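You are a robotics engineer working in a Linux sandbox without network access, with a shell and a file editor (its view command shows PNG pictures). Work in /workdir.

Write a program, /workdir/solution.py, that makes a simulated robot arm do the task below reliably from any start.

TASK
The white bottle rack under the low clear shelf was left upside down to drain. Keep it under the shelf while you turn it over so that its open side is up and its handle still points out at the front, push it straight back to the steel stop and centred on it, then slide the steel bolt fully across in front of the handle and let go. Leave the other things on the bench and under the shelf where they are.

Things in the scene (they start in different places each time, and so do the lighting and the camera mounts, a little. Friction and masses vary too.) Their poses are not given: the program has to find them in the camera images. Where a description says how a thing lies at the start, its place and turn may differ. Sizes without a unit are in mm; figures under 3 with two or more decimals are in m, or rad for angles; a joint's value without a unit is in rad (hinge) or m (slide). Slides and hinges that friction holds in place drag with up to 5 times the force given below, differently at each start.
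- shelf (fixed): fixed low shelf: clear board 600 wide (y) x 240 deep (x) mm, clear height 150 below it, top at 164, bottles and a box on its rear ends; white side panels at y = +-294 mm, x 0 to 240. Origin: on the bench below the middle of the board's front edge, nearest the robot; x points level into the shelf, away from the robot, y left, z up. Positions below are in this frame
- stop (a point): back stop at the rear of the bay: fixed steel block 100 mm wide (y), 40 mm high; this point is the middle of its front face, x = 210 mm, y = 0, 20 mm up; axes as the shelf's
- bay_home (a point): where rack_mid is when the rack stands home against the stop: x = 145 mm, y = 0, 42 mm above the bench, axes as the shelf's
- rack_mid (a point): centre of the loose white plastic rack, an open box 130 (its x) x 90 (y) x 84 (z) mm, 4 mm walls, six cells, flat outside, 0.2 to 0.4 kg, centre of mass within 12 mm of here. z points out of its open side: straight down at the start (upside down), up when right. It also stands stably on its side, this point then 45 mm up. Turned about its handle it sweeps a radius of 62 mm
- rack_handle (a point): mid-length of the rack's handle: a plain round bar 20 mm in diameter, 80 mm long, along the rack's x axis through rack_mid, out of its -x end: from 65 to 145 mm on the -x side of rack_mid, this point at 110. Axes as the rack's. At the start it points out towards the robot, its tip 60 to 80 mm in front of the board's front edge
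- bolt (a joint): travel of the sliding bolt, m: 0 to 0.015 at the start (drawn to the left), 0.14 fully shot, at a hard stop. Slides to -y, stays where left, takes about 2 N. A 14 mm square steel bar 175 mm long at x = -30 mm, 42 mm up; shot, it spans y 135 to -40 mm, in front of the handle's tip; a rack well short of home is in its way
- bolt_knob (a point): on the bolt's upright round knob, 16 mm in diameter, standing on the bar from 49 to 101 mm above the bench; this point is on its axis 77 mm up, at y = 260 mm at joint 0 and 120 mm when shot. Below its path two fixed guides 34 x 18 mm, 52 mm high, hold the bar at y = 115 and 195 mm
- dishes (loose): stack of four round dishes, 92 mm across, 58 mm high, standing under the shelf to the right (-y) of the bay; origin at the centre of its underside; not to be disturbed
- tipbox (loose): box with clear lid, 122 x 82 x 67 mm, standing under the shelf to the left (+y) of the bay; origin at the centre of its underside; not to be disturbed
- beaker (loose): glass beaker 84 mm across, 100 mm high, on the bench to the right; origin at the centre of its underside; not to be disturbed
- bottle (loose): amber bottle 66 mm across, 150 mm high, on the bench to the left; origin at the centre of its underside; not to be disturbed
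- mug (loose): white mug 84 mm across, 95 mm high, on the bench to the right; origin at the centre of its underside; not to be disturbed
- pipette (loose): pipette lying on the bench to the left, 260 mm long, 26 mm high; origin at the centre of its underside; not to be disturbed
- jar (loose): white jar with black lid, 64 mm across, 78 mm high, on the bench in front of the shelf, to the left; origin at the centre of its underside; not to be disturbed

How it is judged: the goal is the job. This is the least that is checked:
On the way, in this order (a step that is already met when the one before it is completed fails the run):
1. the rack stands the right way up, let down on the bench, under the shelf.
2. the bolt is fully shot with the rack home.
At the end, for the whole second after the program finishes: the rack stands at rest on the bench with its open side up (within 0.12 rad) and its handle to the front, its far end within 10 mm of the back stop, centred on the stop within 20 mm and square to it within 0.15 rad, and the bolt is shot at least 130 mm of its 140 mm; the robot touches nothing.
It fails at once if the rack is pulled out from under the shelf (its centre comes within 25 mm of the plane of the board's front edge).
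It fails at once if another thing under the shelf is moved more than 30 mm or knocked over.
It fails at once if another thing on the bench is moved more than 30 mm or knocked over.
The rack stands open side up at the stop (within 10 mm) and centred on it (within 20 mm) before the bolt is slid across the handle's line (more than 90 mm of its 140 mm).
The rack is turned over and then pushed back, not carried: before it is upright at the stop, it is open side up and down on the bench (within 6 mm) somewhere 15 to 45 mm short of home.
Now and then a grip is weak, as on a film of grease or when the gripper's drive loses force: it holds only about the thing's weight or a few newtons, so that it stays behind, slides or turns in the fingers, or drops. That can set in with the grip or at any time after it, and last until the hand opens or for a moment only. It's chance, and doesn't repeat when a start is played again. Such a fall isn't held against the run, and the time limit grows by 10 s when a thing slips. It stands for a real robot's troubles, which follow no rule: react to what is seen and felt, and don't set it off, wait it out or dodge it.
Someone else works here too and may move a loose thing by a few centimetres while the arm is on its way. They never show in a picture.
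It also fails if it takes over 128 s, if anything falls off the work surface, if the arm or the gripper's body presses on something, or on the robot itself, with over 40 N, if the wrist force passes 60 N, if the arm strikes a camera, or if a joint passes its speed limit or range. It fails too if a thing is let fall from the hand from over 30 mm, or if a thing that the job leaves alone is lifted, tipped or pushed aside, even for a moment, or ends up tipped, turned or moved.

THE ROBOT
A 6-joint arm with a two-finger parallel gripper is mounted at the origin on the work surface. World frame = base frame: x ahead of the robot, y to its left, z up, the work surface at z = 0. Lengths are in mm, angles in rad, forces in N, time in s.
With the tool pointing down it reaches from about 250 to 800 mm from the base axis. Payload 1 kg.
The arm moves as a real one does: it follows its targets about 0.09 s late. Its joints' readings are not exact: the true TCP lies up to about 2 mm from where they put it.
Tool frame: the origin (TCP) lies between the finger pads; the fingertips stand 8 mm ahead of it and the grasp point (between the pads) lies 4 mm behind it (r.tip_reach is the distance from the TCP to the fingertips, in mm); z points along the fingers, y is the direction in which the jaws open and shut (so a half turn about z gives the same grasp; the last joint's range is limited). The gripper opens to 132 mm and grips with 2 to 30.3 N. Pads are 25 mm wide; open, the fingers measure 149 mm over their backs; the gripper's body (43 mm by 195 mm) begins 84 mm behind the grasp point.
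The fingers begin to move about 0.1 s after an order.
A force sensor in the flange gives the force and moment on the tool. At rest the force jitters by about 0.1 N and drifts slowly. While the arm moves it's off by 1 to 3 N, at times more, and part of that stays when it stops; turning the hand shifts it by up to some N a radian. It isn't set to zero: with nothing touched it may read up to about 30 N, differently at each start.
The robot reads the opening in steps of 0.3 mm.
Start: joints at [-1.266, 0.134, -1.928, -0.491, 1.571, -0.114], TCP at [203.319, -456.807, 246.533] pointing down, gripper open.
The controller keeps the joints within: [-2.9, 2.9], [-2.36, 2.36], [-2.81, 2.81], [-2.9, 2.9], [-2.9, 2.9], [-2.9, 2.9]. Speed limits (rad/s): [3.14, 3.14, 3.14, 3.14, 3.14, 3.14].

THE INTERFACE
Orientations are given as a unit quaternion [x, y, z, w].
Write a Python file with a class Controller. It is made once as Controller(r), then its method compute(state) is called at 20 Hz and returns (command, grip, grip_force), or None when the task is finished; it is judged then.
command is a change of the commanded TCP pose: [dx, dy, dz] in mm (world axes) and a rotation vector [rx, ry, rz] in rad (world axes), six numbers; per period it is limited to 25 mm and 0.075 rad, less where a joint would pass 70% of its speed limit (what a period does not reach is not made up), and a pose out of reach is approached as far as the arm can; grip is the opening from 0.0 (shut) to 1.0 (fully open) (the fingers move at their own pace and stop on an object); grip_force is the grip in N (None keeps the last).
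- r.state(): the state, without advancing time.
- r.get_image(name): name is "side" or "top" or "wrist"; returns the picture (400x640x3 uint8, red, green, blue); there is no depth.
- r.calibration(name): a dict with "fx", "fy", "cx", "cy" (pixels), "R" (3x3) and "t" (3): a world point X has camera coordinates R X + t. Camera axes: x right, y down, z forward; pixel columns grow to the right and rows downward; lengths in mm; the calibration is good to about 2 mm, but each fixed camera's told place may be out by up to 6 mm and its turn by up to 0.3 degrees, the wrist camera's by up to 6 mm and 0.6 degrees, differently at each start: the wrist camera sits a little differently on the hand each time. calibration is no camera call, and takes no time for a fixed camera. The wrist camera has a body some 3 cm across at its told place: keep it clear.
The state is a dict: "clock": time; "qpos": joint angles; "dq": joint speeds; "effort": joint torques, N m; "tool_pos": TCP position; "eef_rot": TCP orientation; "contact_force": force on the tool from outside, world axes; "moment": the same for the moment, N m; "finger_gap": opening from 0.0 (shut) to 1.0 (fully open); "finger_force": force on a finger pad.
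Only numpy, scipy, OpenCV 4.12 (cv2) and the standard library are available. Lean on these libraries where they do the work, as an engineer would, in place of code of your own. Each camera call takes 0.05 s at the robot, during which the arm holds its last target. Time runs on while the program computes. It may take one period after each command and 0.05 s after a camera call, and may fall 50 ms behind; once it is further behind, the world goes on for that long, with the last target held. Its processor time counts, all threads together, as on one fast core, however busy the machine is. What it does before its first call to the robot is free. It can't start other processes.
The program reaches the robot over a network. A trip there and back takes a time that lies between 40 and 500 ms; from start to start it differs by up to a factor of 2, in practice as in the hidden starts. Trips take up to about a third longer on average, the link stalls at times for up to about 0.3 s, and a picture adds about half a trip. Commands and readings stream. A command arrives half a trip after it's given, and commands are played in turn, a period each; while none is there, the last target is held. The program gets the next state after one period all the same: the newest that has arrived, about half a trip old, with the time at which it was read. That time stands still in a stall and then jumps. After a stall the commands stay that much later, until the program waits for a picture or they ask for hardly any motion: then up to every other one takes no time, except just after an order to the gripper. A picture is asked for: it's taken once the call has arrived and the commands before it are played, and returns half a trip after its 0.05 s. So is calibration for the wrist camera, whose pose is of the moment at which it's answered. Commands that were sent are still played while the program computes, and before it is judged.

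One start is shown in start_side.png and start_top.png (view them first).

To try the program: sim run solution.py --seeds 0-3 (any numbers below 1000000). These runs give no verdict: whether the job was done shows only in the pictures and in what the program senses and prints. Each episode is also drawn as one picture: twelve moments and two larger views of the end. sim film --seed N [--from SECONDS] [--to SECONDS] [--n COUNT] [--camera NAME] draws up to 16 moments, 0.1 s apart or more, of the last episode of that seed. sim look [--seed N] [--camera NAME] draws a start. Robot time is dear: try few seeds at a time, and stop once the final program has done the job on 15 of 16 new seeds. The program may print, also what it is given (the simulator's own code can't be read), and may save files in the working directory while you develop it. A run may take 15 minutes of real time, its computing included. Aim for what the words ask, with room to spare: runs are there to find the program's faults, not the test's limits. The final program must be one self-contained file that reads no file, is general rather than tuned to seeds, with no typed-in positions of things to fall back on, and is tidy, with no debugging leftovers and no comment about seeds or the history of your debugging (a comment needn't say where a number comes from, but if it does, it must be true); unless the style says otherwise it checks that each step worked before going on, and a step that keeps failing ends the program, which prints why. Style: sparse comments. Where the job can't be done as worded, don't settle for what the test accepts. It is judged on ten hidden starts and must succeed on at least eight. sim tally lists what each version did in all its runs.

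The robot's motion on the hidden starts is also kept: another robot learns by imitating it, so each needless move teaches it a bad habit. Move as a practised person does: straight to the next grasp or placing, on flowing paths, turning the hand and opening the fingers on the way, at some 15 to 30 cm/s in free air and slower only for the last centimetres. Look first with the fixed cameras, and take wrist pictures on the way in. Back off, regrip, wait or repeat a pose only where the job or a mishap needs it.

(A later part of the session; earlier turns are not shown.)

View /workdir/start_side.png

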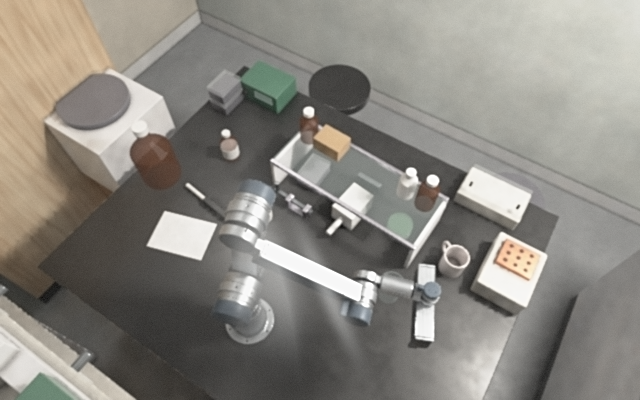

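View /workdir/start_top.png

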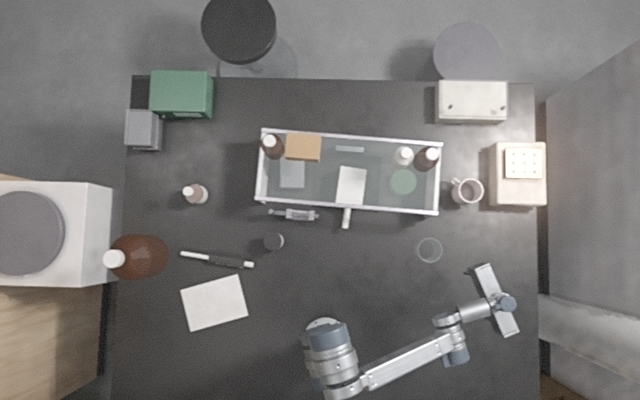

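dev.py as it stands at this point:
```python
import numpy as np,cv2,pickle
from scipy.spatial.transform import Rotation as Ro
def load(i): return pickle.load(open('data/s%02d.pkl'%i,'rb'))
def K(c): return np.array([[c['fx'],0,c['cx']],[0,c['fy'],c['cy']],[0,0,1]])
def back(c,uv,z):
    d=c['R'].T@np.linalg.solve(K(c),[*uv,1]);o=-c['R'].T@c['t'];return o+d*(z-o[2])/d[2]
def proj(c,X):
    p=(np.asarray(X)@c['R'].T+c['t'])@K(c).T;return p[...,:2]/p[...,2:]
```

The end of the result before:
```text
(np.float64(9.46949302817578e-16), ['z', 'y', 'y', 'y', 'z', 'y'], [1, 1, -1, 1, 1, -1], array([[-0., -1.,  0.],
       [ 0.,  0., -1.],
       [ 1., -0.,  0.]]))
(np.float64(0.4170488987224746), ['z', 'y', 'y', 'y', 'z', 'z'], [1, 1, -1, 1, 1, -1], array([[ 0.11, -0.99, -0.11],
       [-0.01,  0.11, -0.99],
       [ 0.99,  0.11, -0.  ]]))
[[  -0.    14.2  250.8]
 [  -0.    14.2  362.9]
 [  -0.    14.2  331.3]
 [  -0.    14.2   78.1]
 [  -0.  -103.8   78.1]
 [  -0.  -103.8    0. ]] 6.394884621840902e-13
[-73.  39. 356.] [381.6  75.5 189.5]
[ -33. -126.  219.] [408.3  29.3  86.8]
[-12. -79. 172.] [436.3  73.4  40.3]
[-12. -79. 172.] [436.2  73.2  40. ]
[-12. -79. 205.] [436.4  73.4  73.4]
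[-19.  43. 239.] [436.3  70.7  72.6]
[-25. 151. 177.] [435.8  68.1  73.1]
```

```bash
cd /workdir; python3 -c "
from dev import *
ims=[]
for i in range(10):
  d=load(i);c=d['wrist'][1];st=d['state'];R=Ro.from_quat(st['eef_rot']).as_matrix()
  print((R.T@(-c['R'].T@c['t']-st['tool_pos'])).round(1),Ro.from_matrix(R.T@c['R'].T).as_euler('xyz',degrees=True).round(2),round(c['fx'],1),round(c['cx'],1),round(c['cy'],1))
  im=d['wrist'][0][...,::-1];rows=[]
  for sg,u0 in((-1,120),(1,450)):
    z=cv2.resize(im[225:385,u0:u0+130],None,fx=3,fy=3,interpolation=cv2.INTER_CUBIC);z=cv2.convertScaleAbs(z,alpha=1.7)
    for x in(-12.5,12.5):
     for zz in (8,-20):
      for y in (66,74.5):
        p=(proj(c,st['tool_pos']+R@[x,sg*y,zz])-[u0,225]+.5)*3-.5;cv2.circle(z,tuple(p.round().astype(int)),2,(0,0,255),-1)
    rows.append(z)
  ims.append(np.hstack(rows))
cv2.imwrite('v.png',np.vstack([np.hstack(ims[i:i+2]) for i in(0,2,4)]))
log,pics=pickle.load(open('data/ex1.pkl','rb'))
o=[]
for d,n in((load(3),'side'),(load(3),'top'),(load(1),'side'),(pics[6],'top'),(pics[5],'side'),(pics[5],'top')):
  c=d[n][1];st=d['state'];R=Ro.from_quat(st['eef_rot']).as_matrix();u=(proj(c,st['tool_pos']-R[:,2]*120)-50).astype(int)
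  z=cv2.resize(d[n][0][u[1]:u[1]+100,u[0]:u[0]+100,::-1],None,fx=6,fy=6,interpolation=cv2.INTER_CUBIC)
  for zz,col in((-88,(0,0,255)),(-148,(0,255,0))):
    p=(proj(c,st['tool_pos']+np.array([[21.5,97.5,zz],[-21.5,97.5,zz],[-21.5,-97.5,zz],[21.5,-97.5,zz]])@R.T)-u+.5)*6
    cv2.polylines(z,[p.astype(np.int32)],True,col,1)
  o.append(z)
cv2.imwrite('w.png',np.vstack([np.hstack(o[:3]),np.hstack(o[3:])]))
"
```

View /workdir/v.png

View /workdir/w.png

```text
[  82.4  -19.9 -147.1] [-1.715e+01 -1.000e-02  9.003e+01] 319.3 317.9 199.0
[  82.4  -19.9 -147.1] [-1.715e+01 -1.000e-02  9.003e+01] 319.3 317.9 199.0
[  82.4  -19.9 -147.1] [-1.715e+01 -1.000e-02  9.003e+01] 319.3 317.9 199.0
[  82.4  -19.9 -147.1] [-1.715e+01 -1.000e-02  9.003e+01] 319.3 317.9 199.0
[  82.4  -19.9 -147.1] [-1.715e+01 -1.000e-02  9.003e+01] 319.3 317.9 199.0
[  82.4  -19.9 -147.1] [-1.715e+01 -1.000e-02  9.003e+01] 319.3 317.9 199.0
[  82.4  -19.9 -147.1] [-1.715e+01 -1.000e-02  9.003e+01] 319.3 317.9 199.0
[  82.4  -19.9 -147.1] [-1.715e+01 -1.000e-02  9.003e+01] 319.3 317.9 199.0
[  82.4  -19.9 -147.1] [-1.715e+01 -1.000e-02  9.003e+01] 319.3 317.9 199.0
[  82.4  -19.9 -147.1] [-1.715e+01 -1.000e-02  9.003e+01] 319.3 317.9 199.0
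```

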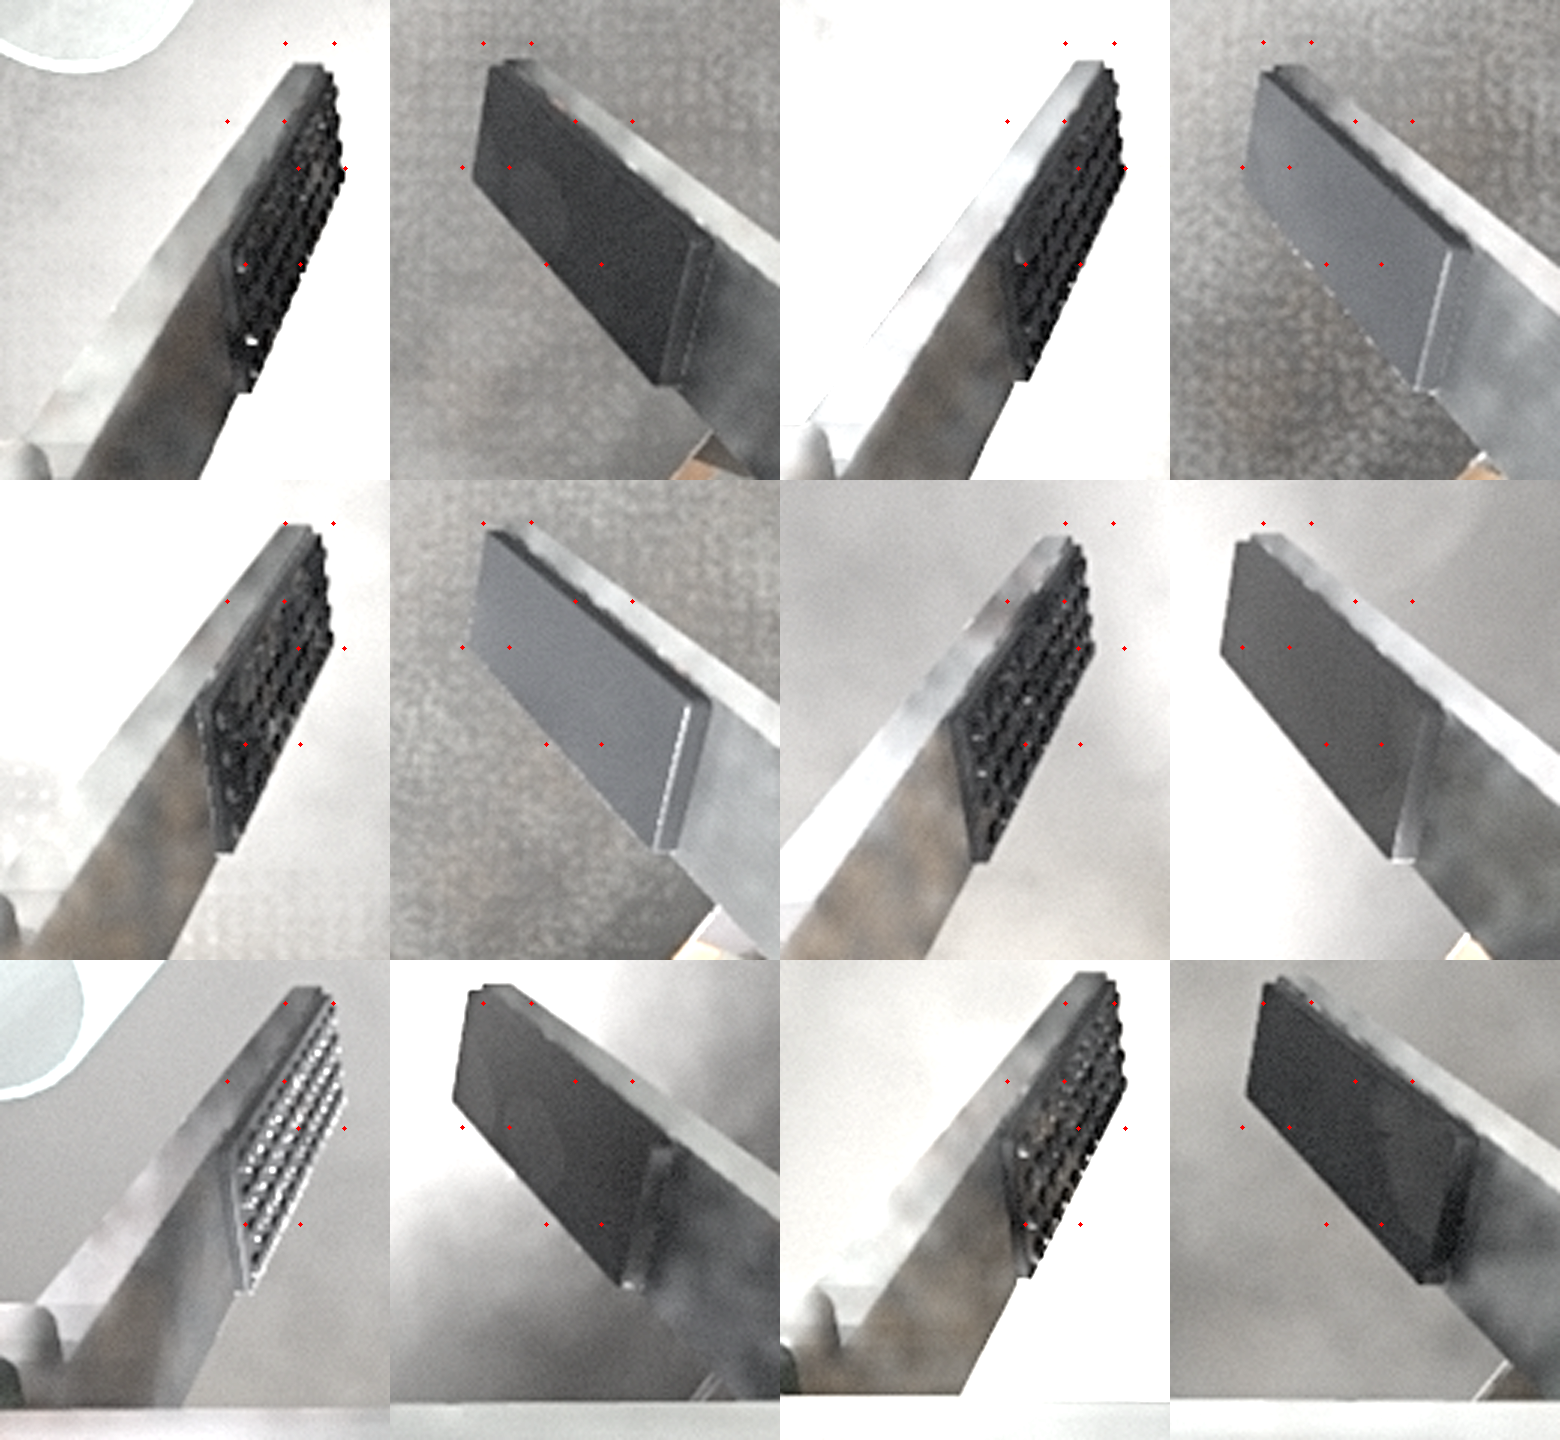

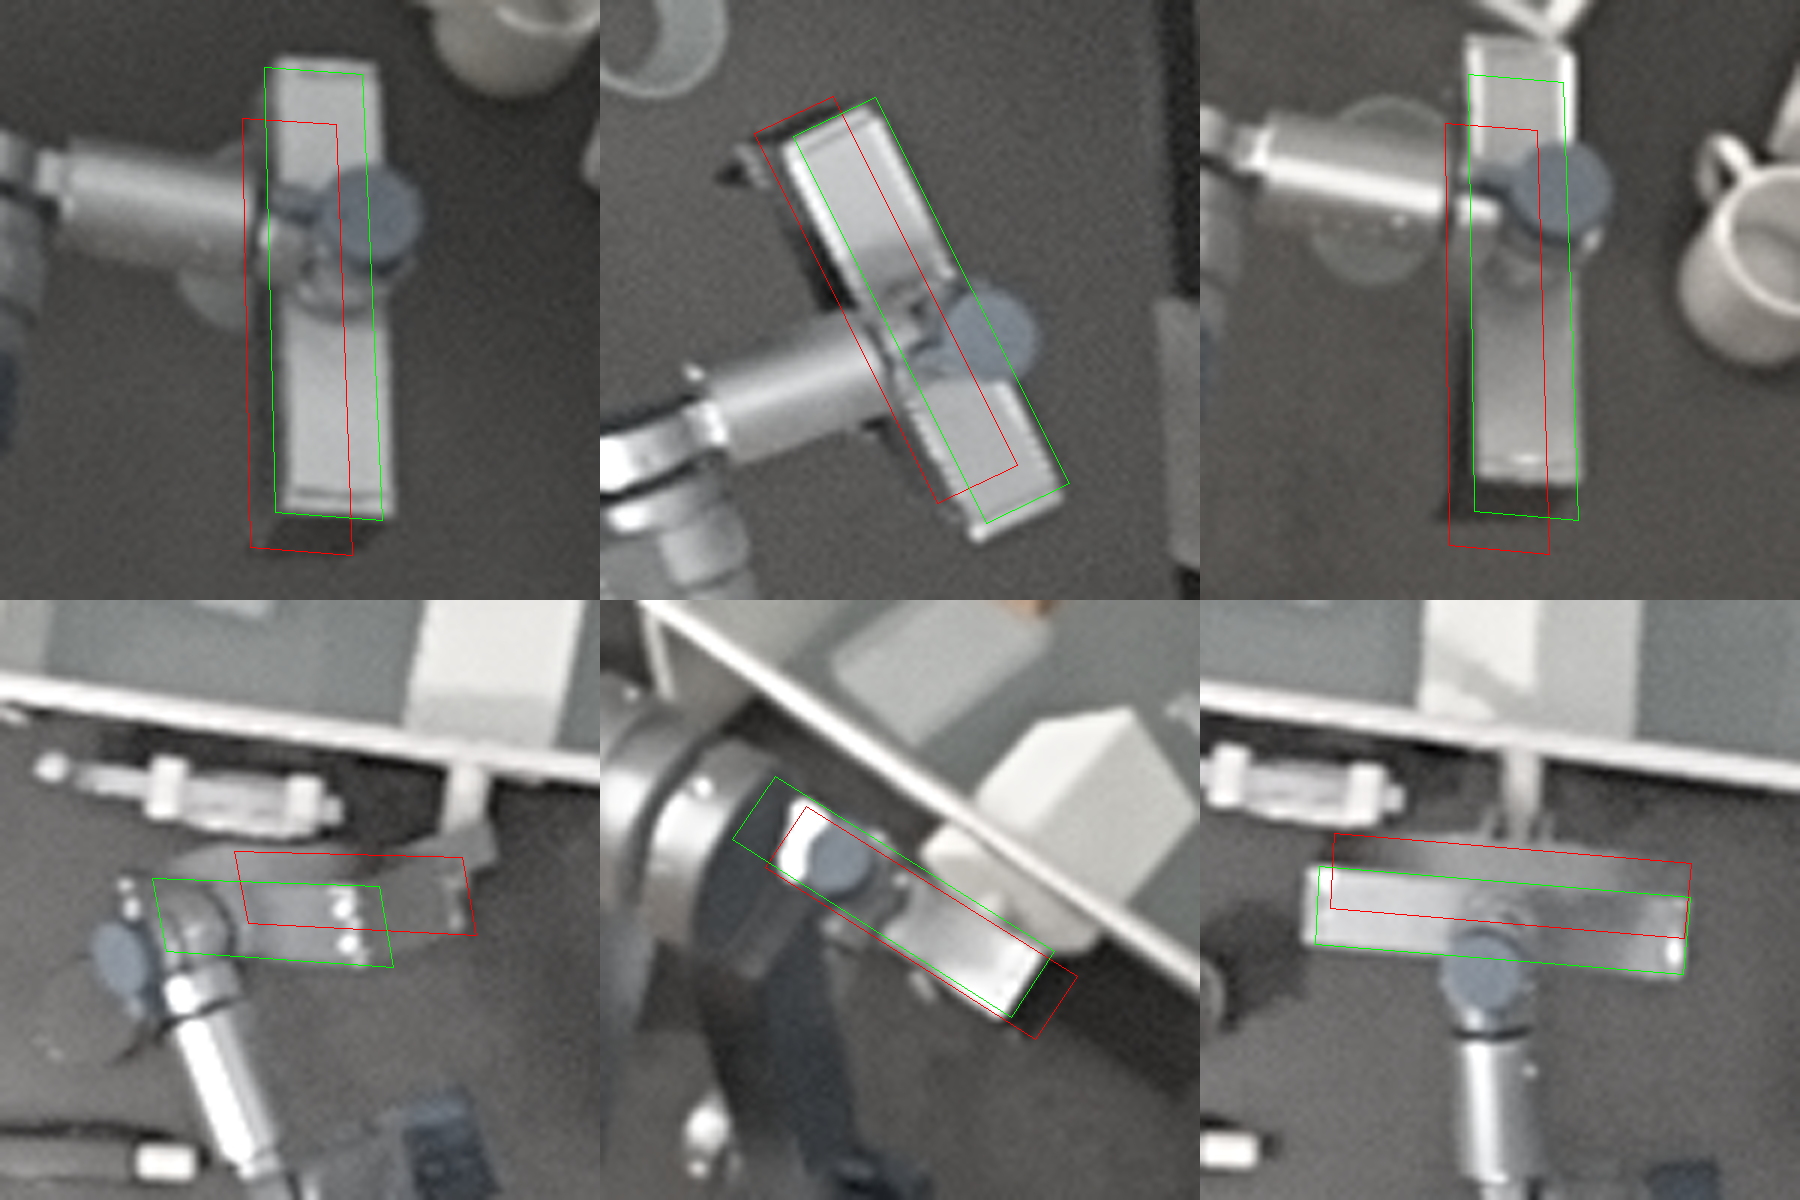

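```bash
cd /workdir; cat > vis.py <<'E'
import itertools
import cv2
import numpy as np
from scipy.optimize import minimize
from scipy.spatial.transform import Rotation


class View:
    """A picture with its camera: a point X has camera coordinates R X + t."""

    def __init__(self, image, cal, R, t):
        self.image, self.cal, self.R, self.t = image, cal, R, t
        self.grey = cv2.cvtColor(image, cv2.COLOR_RGB2GRAY).astype(np.float32)
        self.clear = np.ones_like(self.grey)
        self.slopes = {}

    @property
    def eye(self):
        return -self.R.T @ self.t

    def project(self, points):
        p = points @ self.R.T.astype(np.float32) + self.t.astype(np.float32)
        c, depth = self.cal, np.maximum(p[..., 2], 1)
        return c["fx"] * p[..., 0] / depth + c["cx"], c["fy"] * p[..., 1] / depth + c["cy"]

    def sample(self, layer, u, v):
        u, v = (np.asarray(a, np.float32) for a in (u, v))
        rows = (-1, u.shape[-1])
        out = cv2.remap(layer, u.reshape(rows), v.reshape(rows), cv2.INTER_LINEAR)
        return out.reshape(u.shape + layer.shape[2:])

    def contrast(self, edges, blur):
        """Step in brightness across each edge element (..., 2, 3), positive if its left is brighter."""
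        if blur not in self.slopes:
            soft = cv2.GaussianBlur(self.grey, (0, 0), blur)
            slope = np.dstack(np.gradient(soft)[::-1]) * 2.5 * np.hypot(blur, 0.8)
            self.slopes[blur] = (slope * self.clear[..., None]).astype(np.float32)
        u, v = self.project(edges)
        du, dv = u[..., 1] - u[..., 0], v[..., 1] - v[..., 0]
        g = self.sample(self.slopes[blur], u[..., 0], v[..., 0])
        return (g[..., 0] * dv - g[..., 1] * du) / (np.hypot(du, dv) + 1e-6)


def line(a, b, step):
    a, b = np.array(a, float), np.array(b, float)
    length = np.linalg.norm(b - a)
    n = max(2, round(length / step))
    p = a + np.outer((np.arange(n) + 0.5) / n, b - a)
    return np.stack([p, p + (b - a) / length], 1).astype(np.float32)

def outline(corners, step):
    return np.concatenate([line(a, b, step) for a, b in zip(corners, np.roll(corners, -1, 0))])

def soft(c, scale=30):
    return c / (np.abs(c) + scale)

def grid(*axes):
    return np.array(list(itertools.product(*axes)), float)

def climb(score, start, steps):
    simplex = start + np.vstack([np.zeros(len(start)), np.diag(steps)])
    fit = minimize(lambda p: -score(p[None])[0], start, method="Nelder-Mead",
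                   options=dict(initial_simplex=simplex, xatol=0.05, fatol=1e-4, maxfev=150))
    return fit.x, -fit.fun

def place(points, poses):
    """Points of a level frame at each pose (x, y, yaw), in the frame that holds the poses."""
    poses = np.asarray(poses, np.float32)
    x, y, yaw = (poses[..., i].reshape(poses.shape[:-1] + (1,) * (points.ndim - 1)) for i in range(3))
    c, s = np.cos(yaw), np.sin(yaw)
    px, py, pz = np.moveaxis(points, -1, 0)
    return np.stack(np.broadcast_arrays(x + c * px - s * py, y + s * px + c * py, pz), -1)
E
cat > t1.py <<'E'
from dev import *;from vis import *
import time
def wview(d):
    c=d['wrist'][1];st=d['state'];R=Ro.from_quat(st['eef_rot']).as_matrix()
    return View(d['wrist'][0],c,c['R']@R,c['R']@st['tool_pos']+c['t'])
def pads(gap,m):
    w,z0,z1,bl,br=m;E=[]
    for y in(-gap/2+bl,gap/2-br):
        E+=[line([w,y,z0],[-w,y,z0],2),line([-w,y,z0],[-w,y,z1],2)]
        yb=y+np.sign(y)*3
        E+=[line([w,yb,z0],[w,yb,z1],2)]
    return np.concatenate(E)
def cal(v,gap,m):
    E=pads(gap,m);f=lambda b:(lambda P:abs(soft(v.contrast(E+P[:,None,None].astype(np.float32),b))).mean(1))
    G=grid(*[np.arange(-7.5,8,1.)]*2,np.arange(-6,7,2));p=G[f(1.5)(G).argmax()]
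    return climb(f(.8),p,[1,1,1])
if __name__=='__main__':
  m=[12,7.5,-28,0,0];ims=[];P=[]
  log,pics=pickle.load(open('data/ex1.pkl','rb'))
  for d in [load(i) for i in range(10)]+pics[:2]:
    v=wview(d);gap=d['state']['finger_gap']*132;t=time.time();p,s=cal(v,gap,m);print(p.round(1),round(s,2),round(time.time()-t,2));P.append(p)
    z=cv2.resize(v.image[225:385,150:600,::-1],None,fx=2,fy=2,interpolation=cv2.INTER_CUBIC);z=cv2.convertScaleAbs(z,alpha=1.5)
    for u,w in zip(*v.project(pads(gap,m)[:,0]+p)): z[int((w-225+.5)*2),int((u-150+.5)*2)]=(0,0,255)
    ims.append(z)
  print(np.mean(P[:10],0))
  cv2.imwrite('v.png',np.vstack([np.hstack(ims[i:i+2]) for i in(0,2,4,10)]))
E
python3 t1.py
```

View /workdir/v.png

```text
[-2.1  0.9 -1.7] 0.58 0.06
[-4.2 -0.5 -0.2] 0.53 0.06
[ 1.4 -0.8 -2.9] 0.5 0.04
[-1.3 -5.1 -1.6] 0.61 0.04
[ 5.  -3.5 -0.8] 0.59 0.04
[4.9 0.3 2.1] 0.63 0.04
[ 1.   0.9 -4.4] 0.64 0.04
[ 1.1 -2.5 -2.1] 0.54 0.04
[-0.1 -3.3 -2.5] 0.57 0.04
[ 1.2  1.4 -1.9] 0.56 0.04
[-3.3  1.4 -1. ] 0.6 0.04
[-3.4  1.3 -0.7] 0.66 0.04
[ 0.68107396 -1.21759265 -1.60525509]
```

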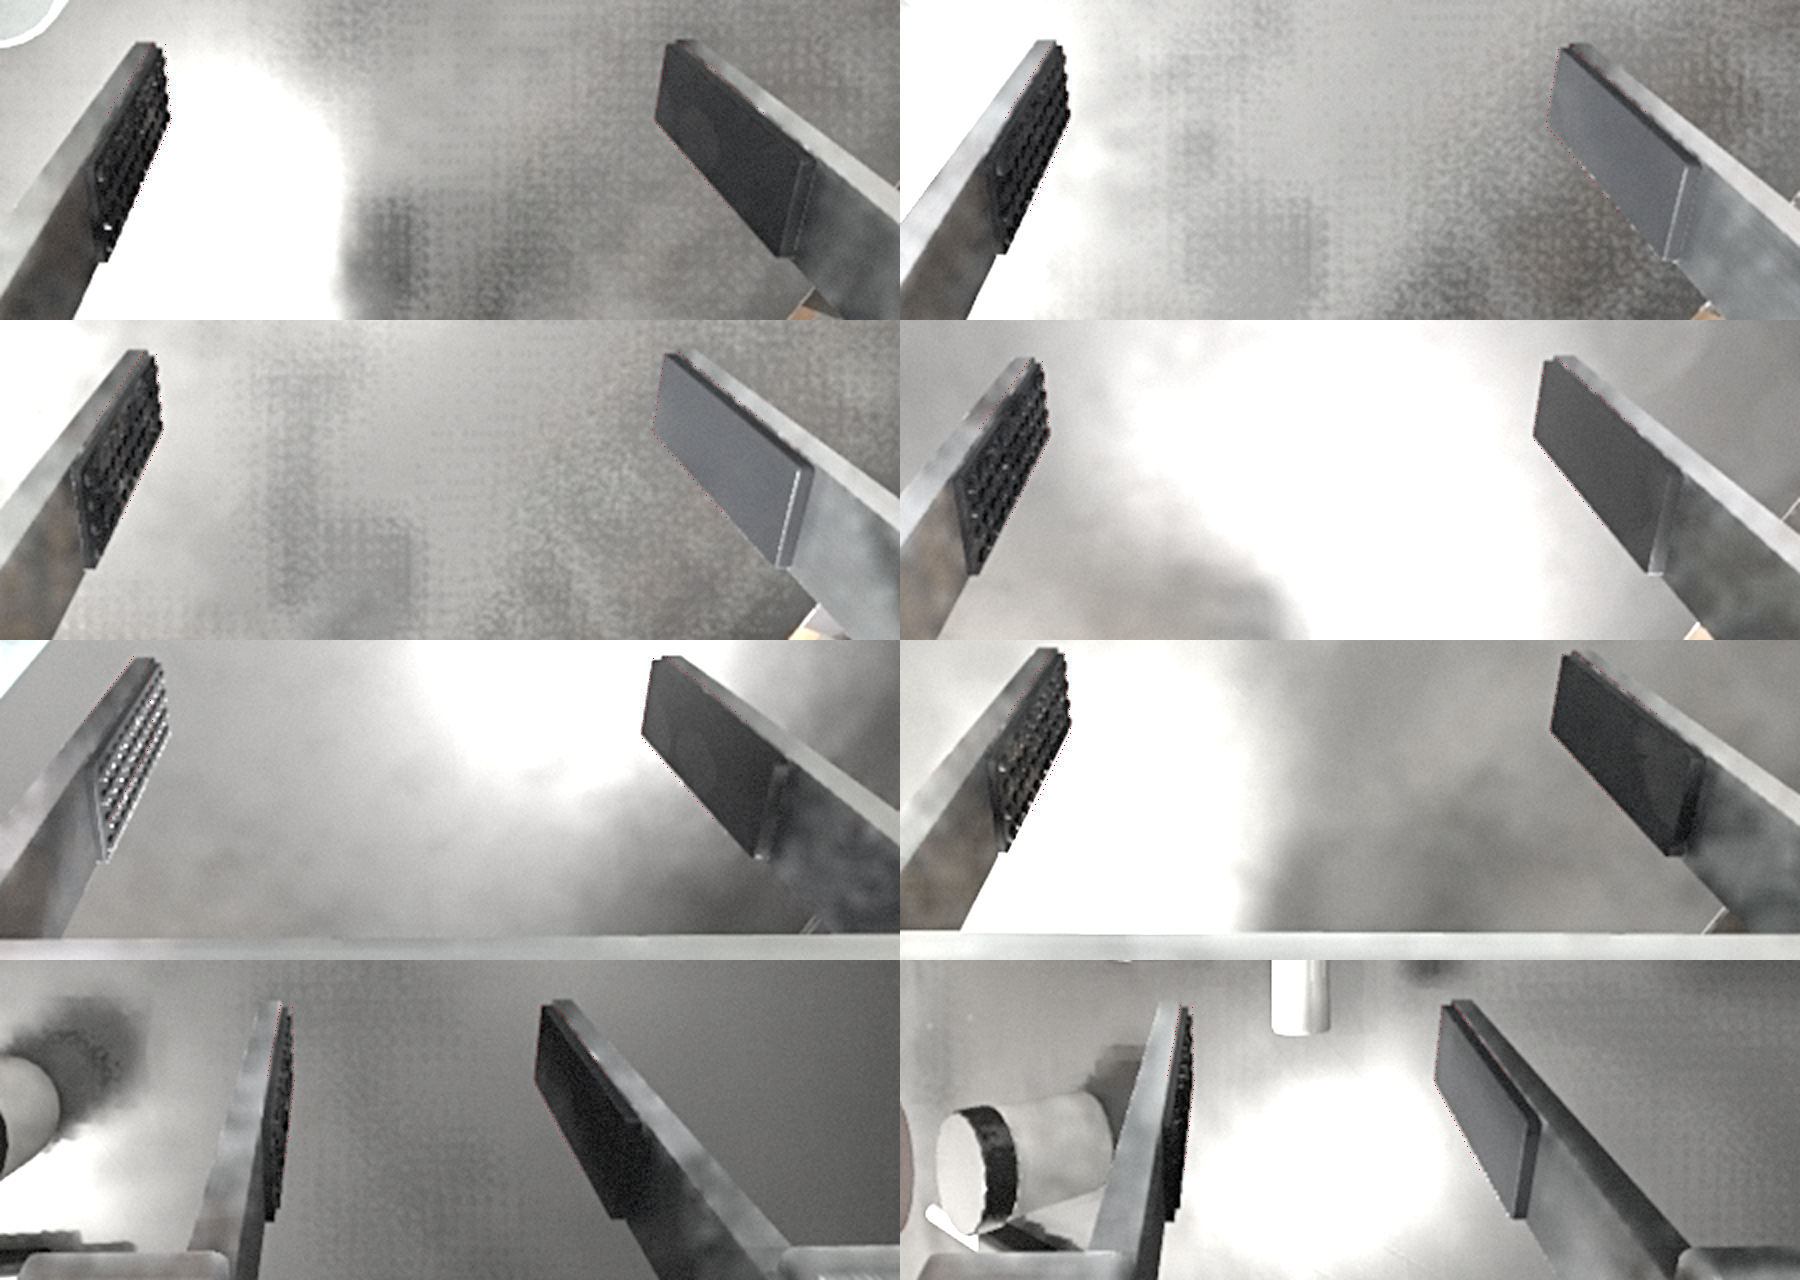

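```bash
cd /workdir; cat > t2.py <<'E'
from t1 import *
def pads(gap,m):
    w,z1,bl,t,wf,zp,o1,o2,ze=m;E=[]
    for sg in(-1,1):
        y=sg*(gap/2-(bl if sg<0 else 0))
        yb=sg*(gap/2+t)
        E+=[line([w,y,zp],[-w,y,zp],24/12),line([-w,y,zp],[-w,y,z1],abs(z1-zp)/16),line([w,yb,zp],[w,yb,z1],abs(z1-zp)/10)]
        E+=[line([wf,yb,8],[wf,sg*(gap/2+o1),8],abs(o1-t)/4),line([wf,sg*(gap/2+o1),8],[wf+ze,sg*(gap/2+o2),-30],38/12)]
    return np.concatenate(E).astype(np.float64)
log,pics=pickle.load(open('data/ex1.pkl','rb'))
DS=[load(i) for i in range(10)]+pics[:3];V=[(wview(d),d['state']['finger_gap']*132) for d in DS]
m=np.array([11.5,-28,0,3,12,7.5,8,9,0])
def sc(v,E,P,b=.8): return abs(soft(v.contrast(E+P[:,None,None],b))).mean(1)
G=grid(*[np.arange(-7.5,8,1.)]*2,np.arange(-6,7,2))
P=[G[sc(v,pads(g,m),G,1.5).argmax()] for v,g in V]
for it in range(8):
    P=[climb(lambda Q:sc(v,pads(g,m),Q),p,[1,1,1])[0] for (v,g),p in zip(V,P)]
    r=minimize(lambda m:-np.mean([sc(v,pads(g,m),p[None]) for (v,g),p in zip(V,P)]),m,method='Nelder-Mead',options=dict(initial_simplex=m+np.vstack([m*0,np.eye(9)*.7]),maxfev=300));m=r.x;print(m.round(2),r.fun)
print(np.round(P,1),np.mean(P[:10],0))
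ims=[]
for (v,g),p in zip(V,P):
    z=cv2.resize(v.image[225:385,150:600,::-1],None,fx=2,fy=2,interpolation=cv2.INTER_CUBIC);z=cv2.convertScaleAbs(z,alpha=1.5)
    for u,w in zip(*v.project(pads(g,m)[:,0]+p)): cv2.circle(z,(int((u-150+.5)*2),int((w-225+.5)*2)),1,(0,0,255),-1)
    ims.append(z)
cv2.imwrite('v.png',np.vstack([np.hstack(ims[i:i+2]) for i in(2,4,10)]))
E
python3 t2.py
```

View /workdir/v.png

```text
[ 11.51 -27.54  -0.32   2.71  12.06   7.67   7.6    8.81   0.19] -0.5831366987207761
[ 11.5  -27.58  -0.43   2.66  12.09   7.74   7.68   8.66   0.28] -0.5898222948504472
[ 11.52 -27.65  -0.48   2.65  12.08   7.74   7.7    8.54   0.36] -0.5908404367454404
[ 11.52 -27.65  -0.48   2.65  12.08   7.74   7.7    8.54   0.36] -0.591121162730028
[ 11.52 -27.65  -0.48   2.65  12.08   7.74   7.7    8.54   0.36] -0.5911460723197665
[ 11.52 -27.65  -0.48   2.65  12.08   7.74   7.7    8.54   0.36] -0.5911718624314328
[ 11.52 -27.65  -0.48   2.65  12.08   7.74   7.7    8.54   0.36] -0.591199510010288
[ 11.52 -27.65  -0.48   2.65  12.08   7.74   7.7    8.54   0.36] -0.5912083866532603
[[-2.2  1.1 -1.4]
 [-3.6 -0.   0.1]
 [ 1.3 -0.7 -2.9]
 [-1.4 -4.7 -1.1]
 [ 2.2 -0.7  3.9]
 [ 4.7  0.4  2.4]
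 [ 0.9  1.1 -4.4]
 [ 0.6 -1.9 -1.5]
 [-1.1 -3.  -1.9]
 [ 1.   1.7 -1.5]
 [-2.8  1.4 -0.7]
 [-2.5  1.2 -1.4]
 [-2.8  1.5 -0.5]] [ 0.24073702 -0.67678732 -0.83423873]
```

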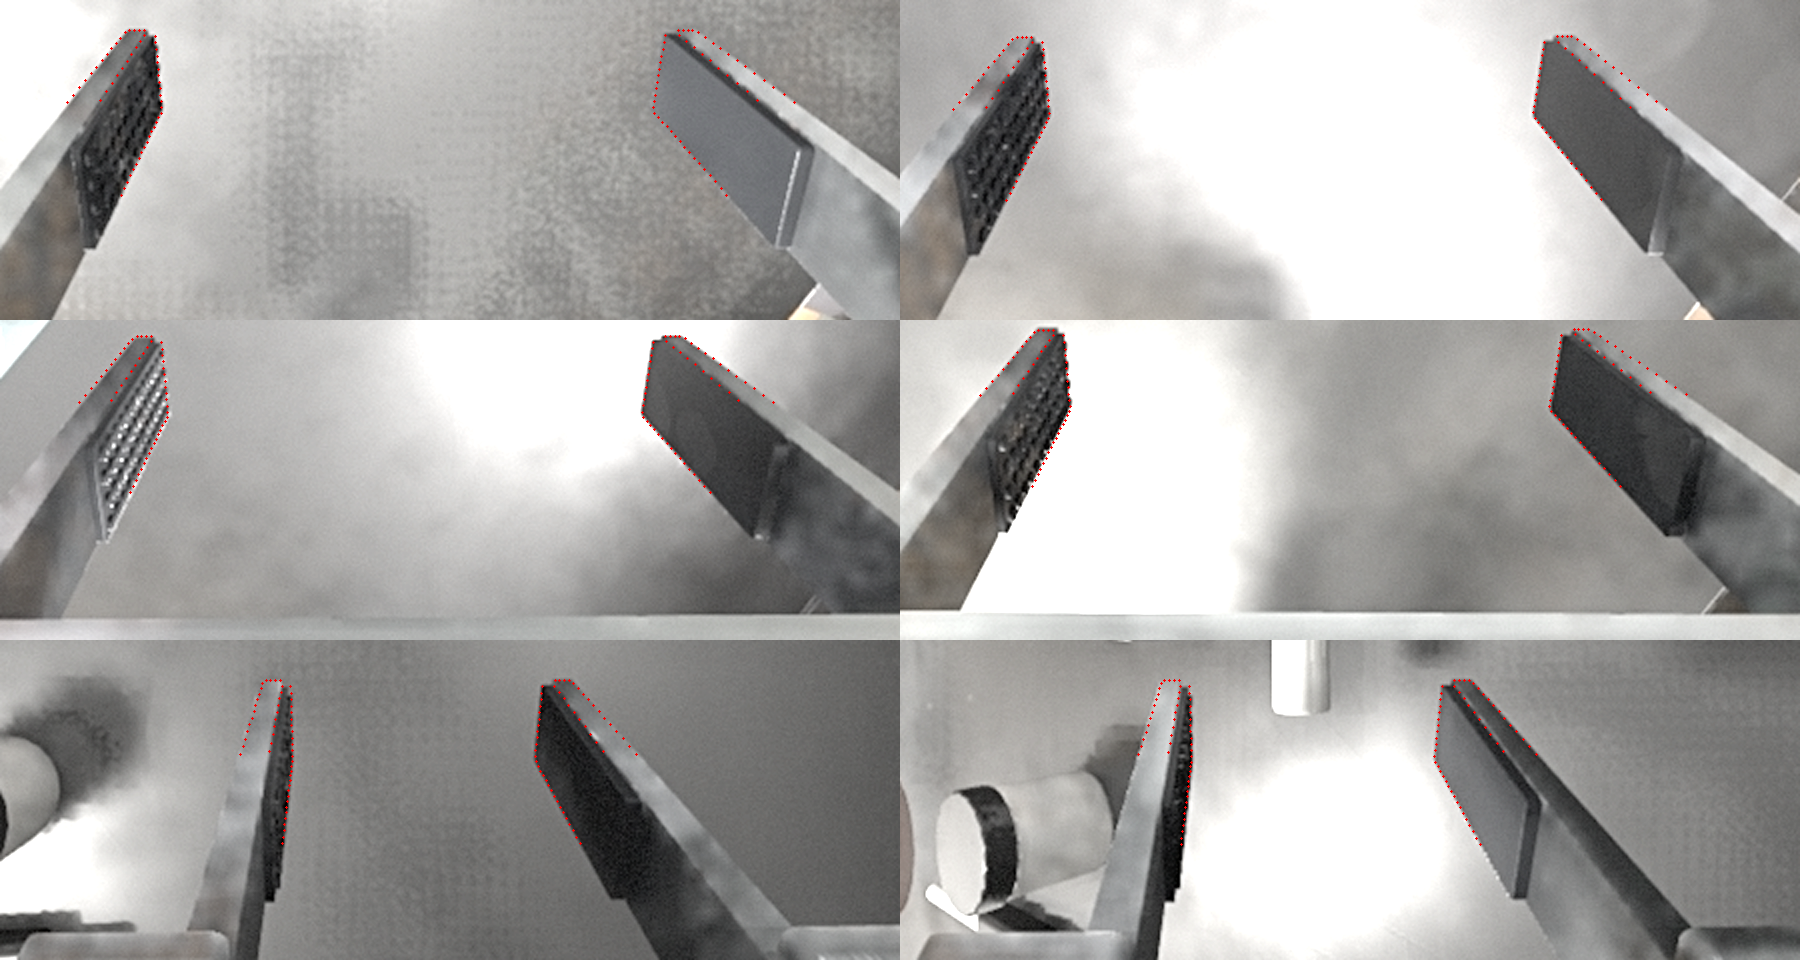

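```bash
cd /workdir; cat > t3.py <<'E'
from t1 import *
def rect(x0,x1,y0,y1,z,step): return outline(np.array([[x0,y0,z],[x1,y0,z],[x1,y1,z],[x0,y1,z]],float),step)
E=np.concatenate([rect(0,240,-300,300,164,20),line([12,280,164],[12,-280,164],20)[:,::-1]])
acc=[]
for i in range(10):
    im,c=load(i)['top'];v=View(im,c,c['R'],c['t']);t=time.time()
    f=lambda b:(lambda P:soft(v.contrast(place(E,P),b)).mean(1))
    G=grid(np.arange(380,600,8),np.arange(-150,150,8),np.arange(-.3,.31,.025));p=G[f(1.5)(G).argmax()]
    p,s=climb(f(.7),p,[3,3,.01]);print(i,p.round(3),s,time.time()-t)
    X,Y=np.meshgrid(np.arange(300,-200,-1.),np.arange(400,-400,-1.),indexing='ij')
    acc.append([v.sample(im,*v.project(place(np.dstack([X,Y,X*0+z]),p))) for z in(164,45)])
A=np.mean(acc,0).astype(np.uint8);print(A[0,270:315,500:600,1].mean(1).round());print(A[0,45:85,330:470,1].mean(1).round());print(A[0,230:270,90:125,1].mean(0).round(),A[0,230:270,675:710,1].mean(0).round())
A=np.ascontiguousarray(np.vstack(A)[...,::-1]);cv2.imwrite('v.png',cv2.resize(A,None,fx=1.5,fy=1.5))
E
python3 t3.py
python3 -c "
from dev import *
log,pics=pickle.load(open('data/ex1.pkl','rb'))
cv2.imwrite('w.png',np.vstack([cv2.resize(pics[i]['wrist'][0][20:250,:450,::-1],None,fx=3.5,fy=3.5,interpolation=cv2.INTER_CUBIC) for i in(0,1)]))"
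```

View /workdir/v.png

View /workdir/w.png

```text
0 [ 4.77017e+02  4.51830e+01 -1.45000e-01] 0.7514557242393494 0.6138961315155029
1 [ 4.60835e+02 -1.34632e+02 -1.25000e-01] 0.6816450953483582 0.44393301010131836
2 [ 4.91143e+02 -3.01890e+01  2.30000e-02] 0.6842540502548218 0.44495320320129395
3 [4.90827e+02 8.16010e+01 1.40000e-01] 0.7045755386352539 0.5266590118408203
4 [ 5.31365e+02 -4.13760e+01 -1.32000e-01] 0.7681117057800293 0.455263614654541
5 [ 4.77487e+02 -3.15000e+00 -6.80000e-02] 0.7070174813270569 0.4454805850982666
6 [ 4.685e+02  4.327e+01 -3.300e-02] 0.7171539068222046 0.44671034812927246
7 [ 4.93941e+02 -3.38760e+01 -8.30000e-02] 0.7556110620498657 0.4778757095336914
8 [5.11515e+02 1.11930e+01 8.10000e-02] 0.7552513480186462 0.4639880657196045
9 [4.72799e+02 2.12200e+01 8.20000e-02] 0.7309097647666931 0.4484701156616211
[136. 136. 135. 135. 135. 135. 134. 134. 133. 132. 131. 130. 131. 133.
 138. 147. 158. 170. 184. 197. 207. 214. 218. 220. 222. 222. 220. 215.
 206. 192. 174. 153. 131. 110.  94.  84.  79.  77.  78.  80.  81.  83.
  84.  85.  85.]
[ 85.  85.  84.  83.  82.  80.  78.  77.  78.  82.  90. 103. 120. 140.
 161. 180. 195. 207. 216. 220. 222. 223. 223. 221. 217. 209. 197. 182.
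 168. 155. 144. 135. 130. 128. 128. 129. 129. 130. 131. 131.]
[ 89.  87.  86.  85.  86.  90.  99. 112. 130. 151. 172. 191. 209. 222.
 232. 239. 244. 246. 246. 245. 243. 239. 232. 224. 215. 204. 193. 183.
 174. 168. 163. 161. 160. 160. 161.] [180. 180. 180. 181. 182. 185. 189. 194. 200. 207. 214. 220. 224. 228.
 231. 233. 233. 232. 230. 225. 218. 209. 196. 180. 162. 142. 122. 103.
  88.  76.  69.  65.  64.  64.  65.]
```

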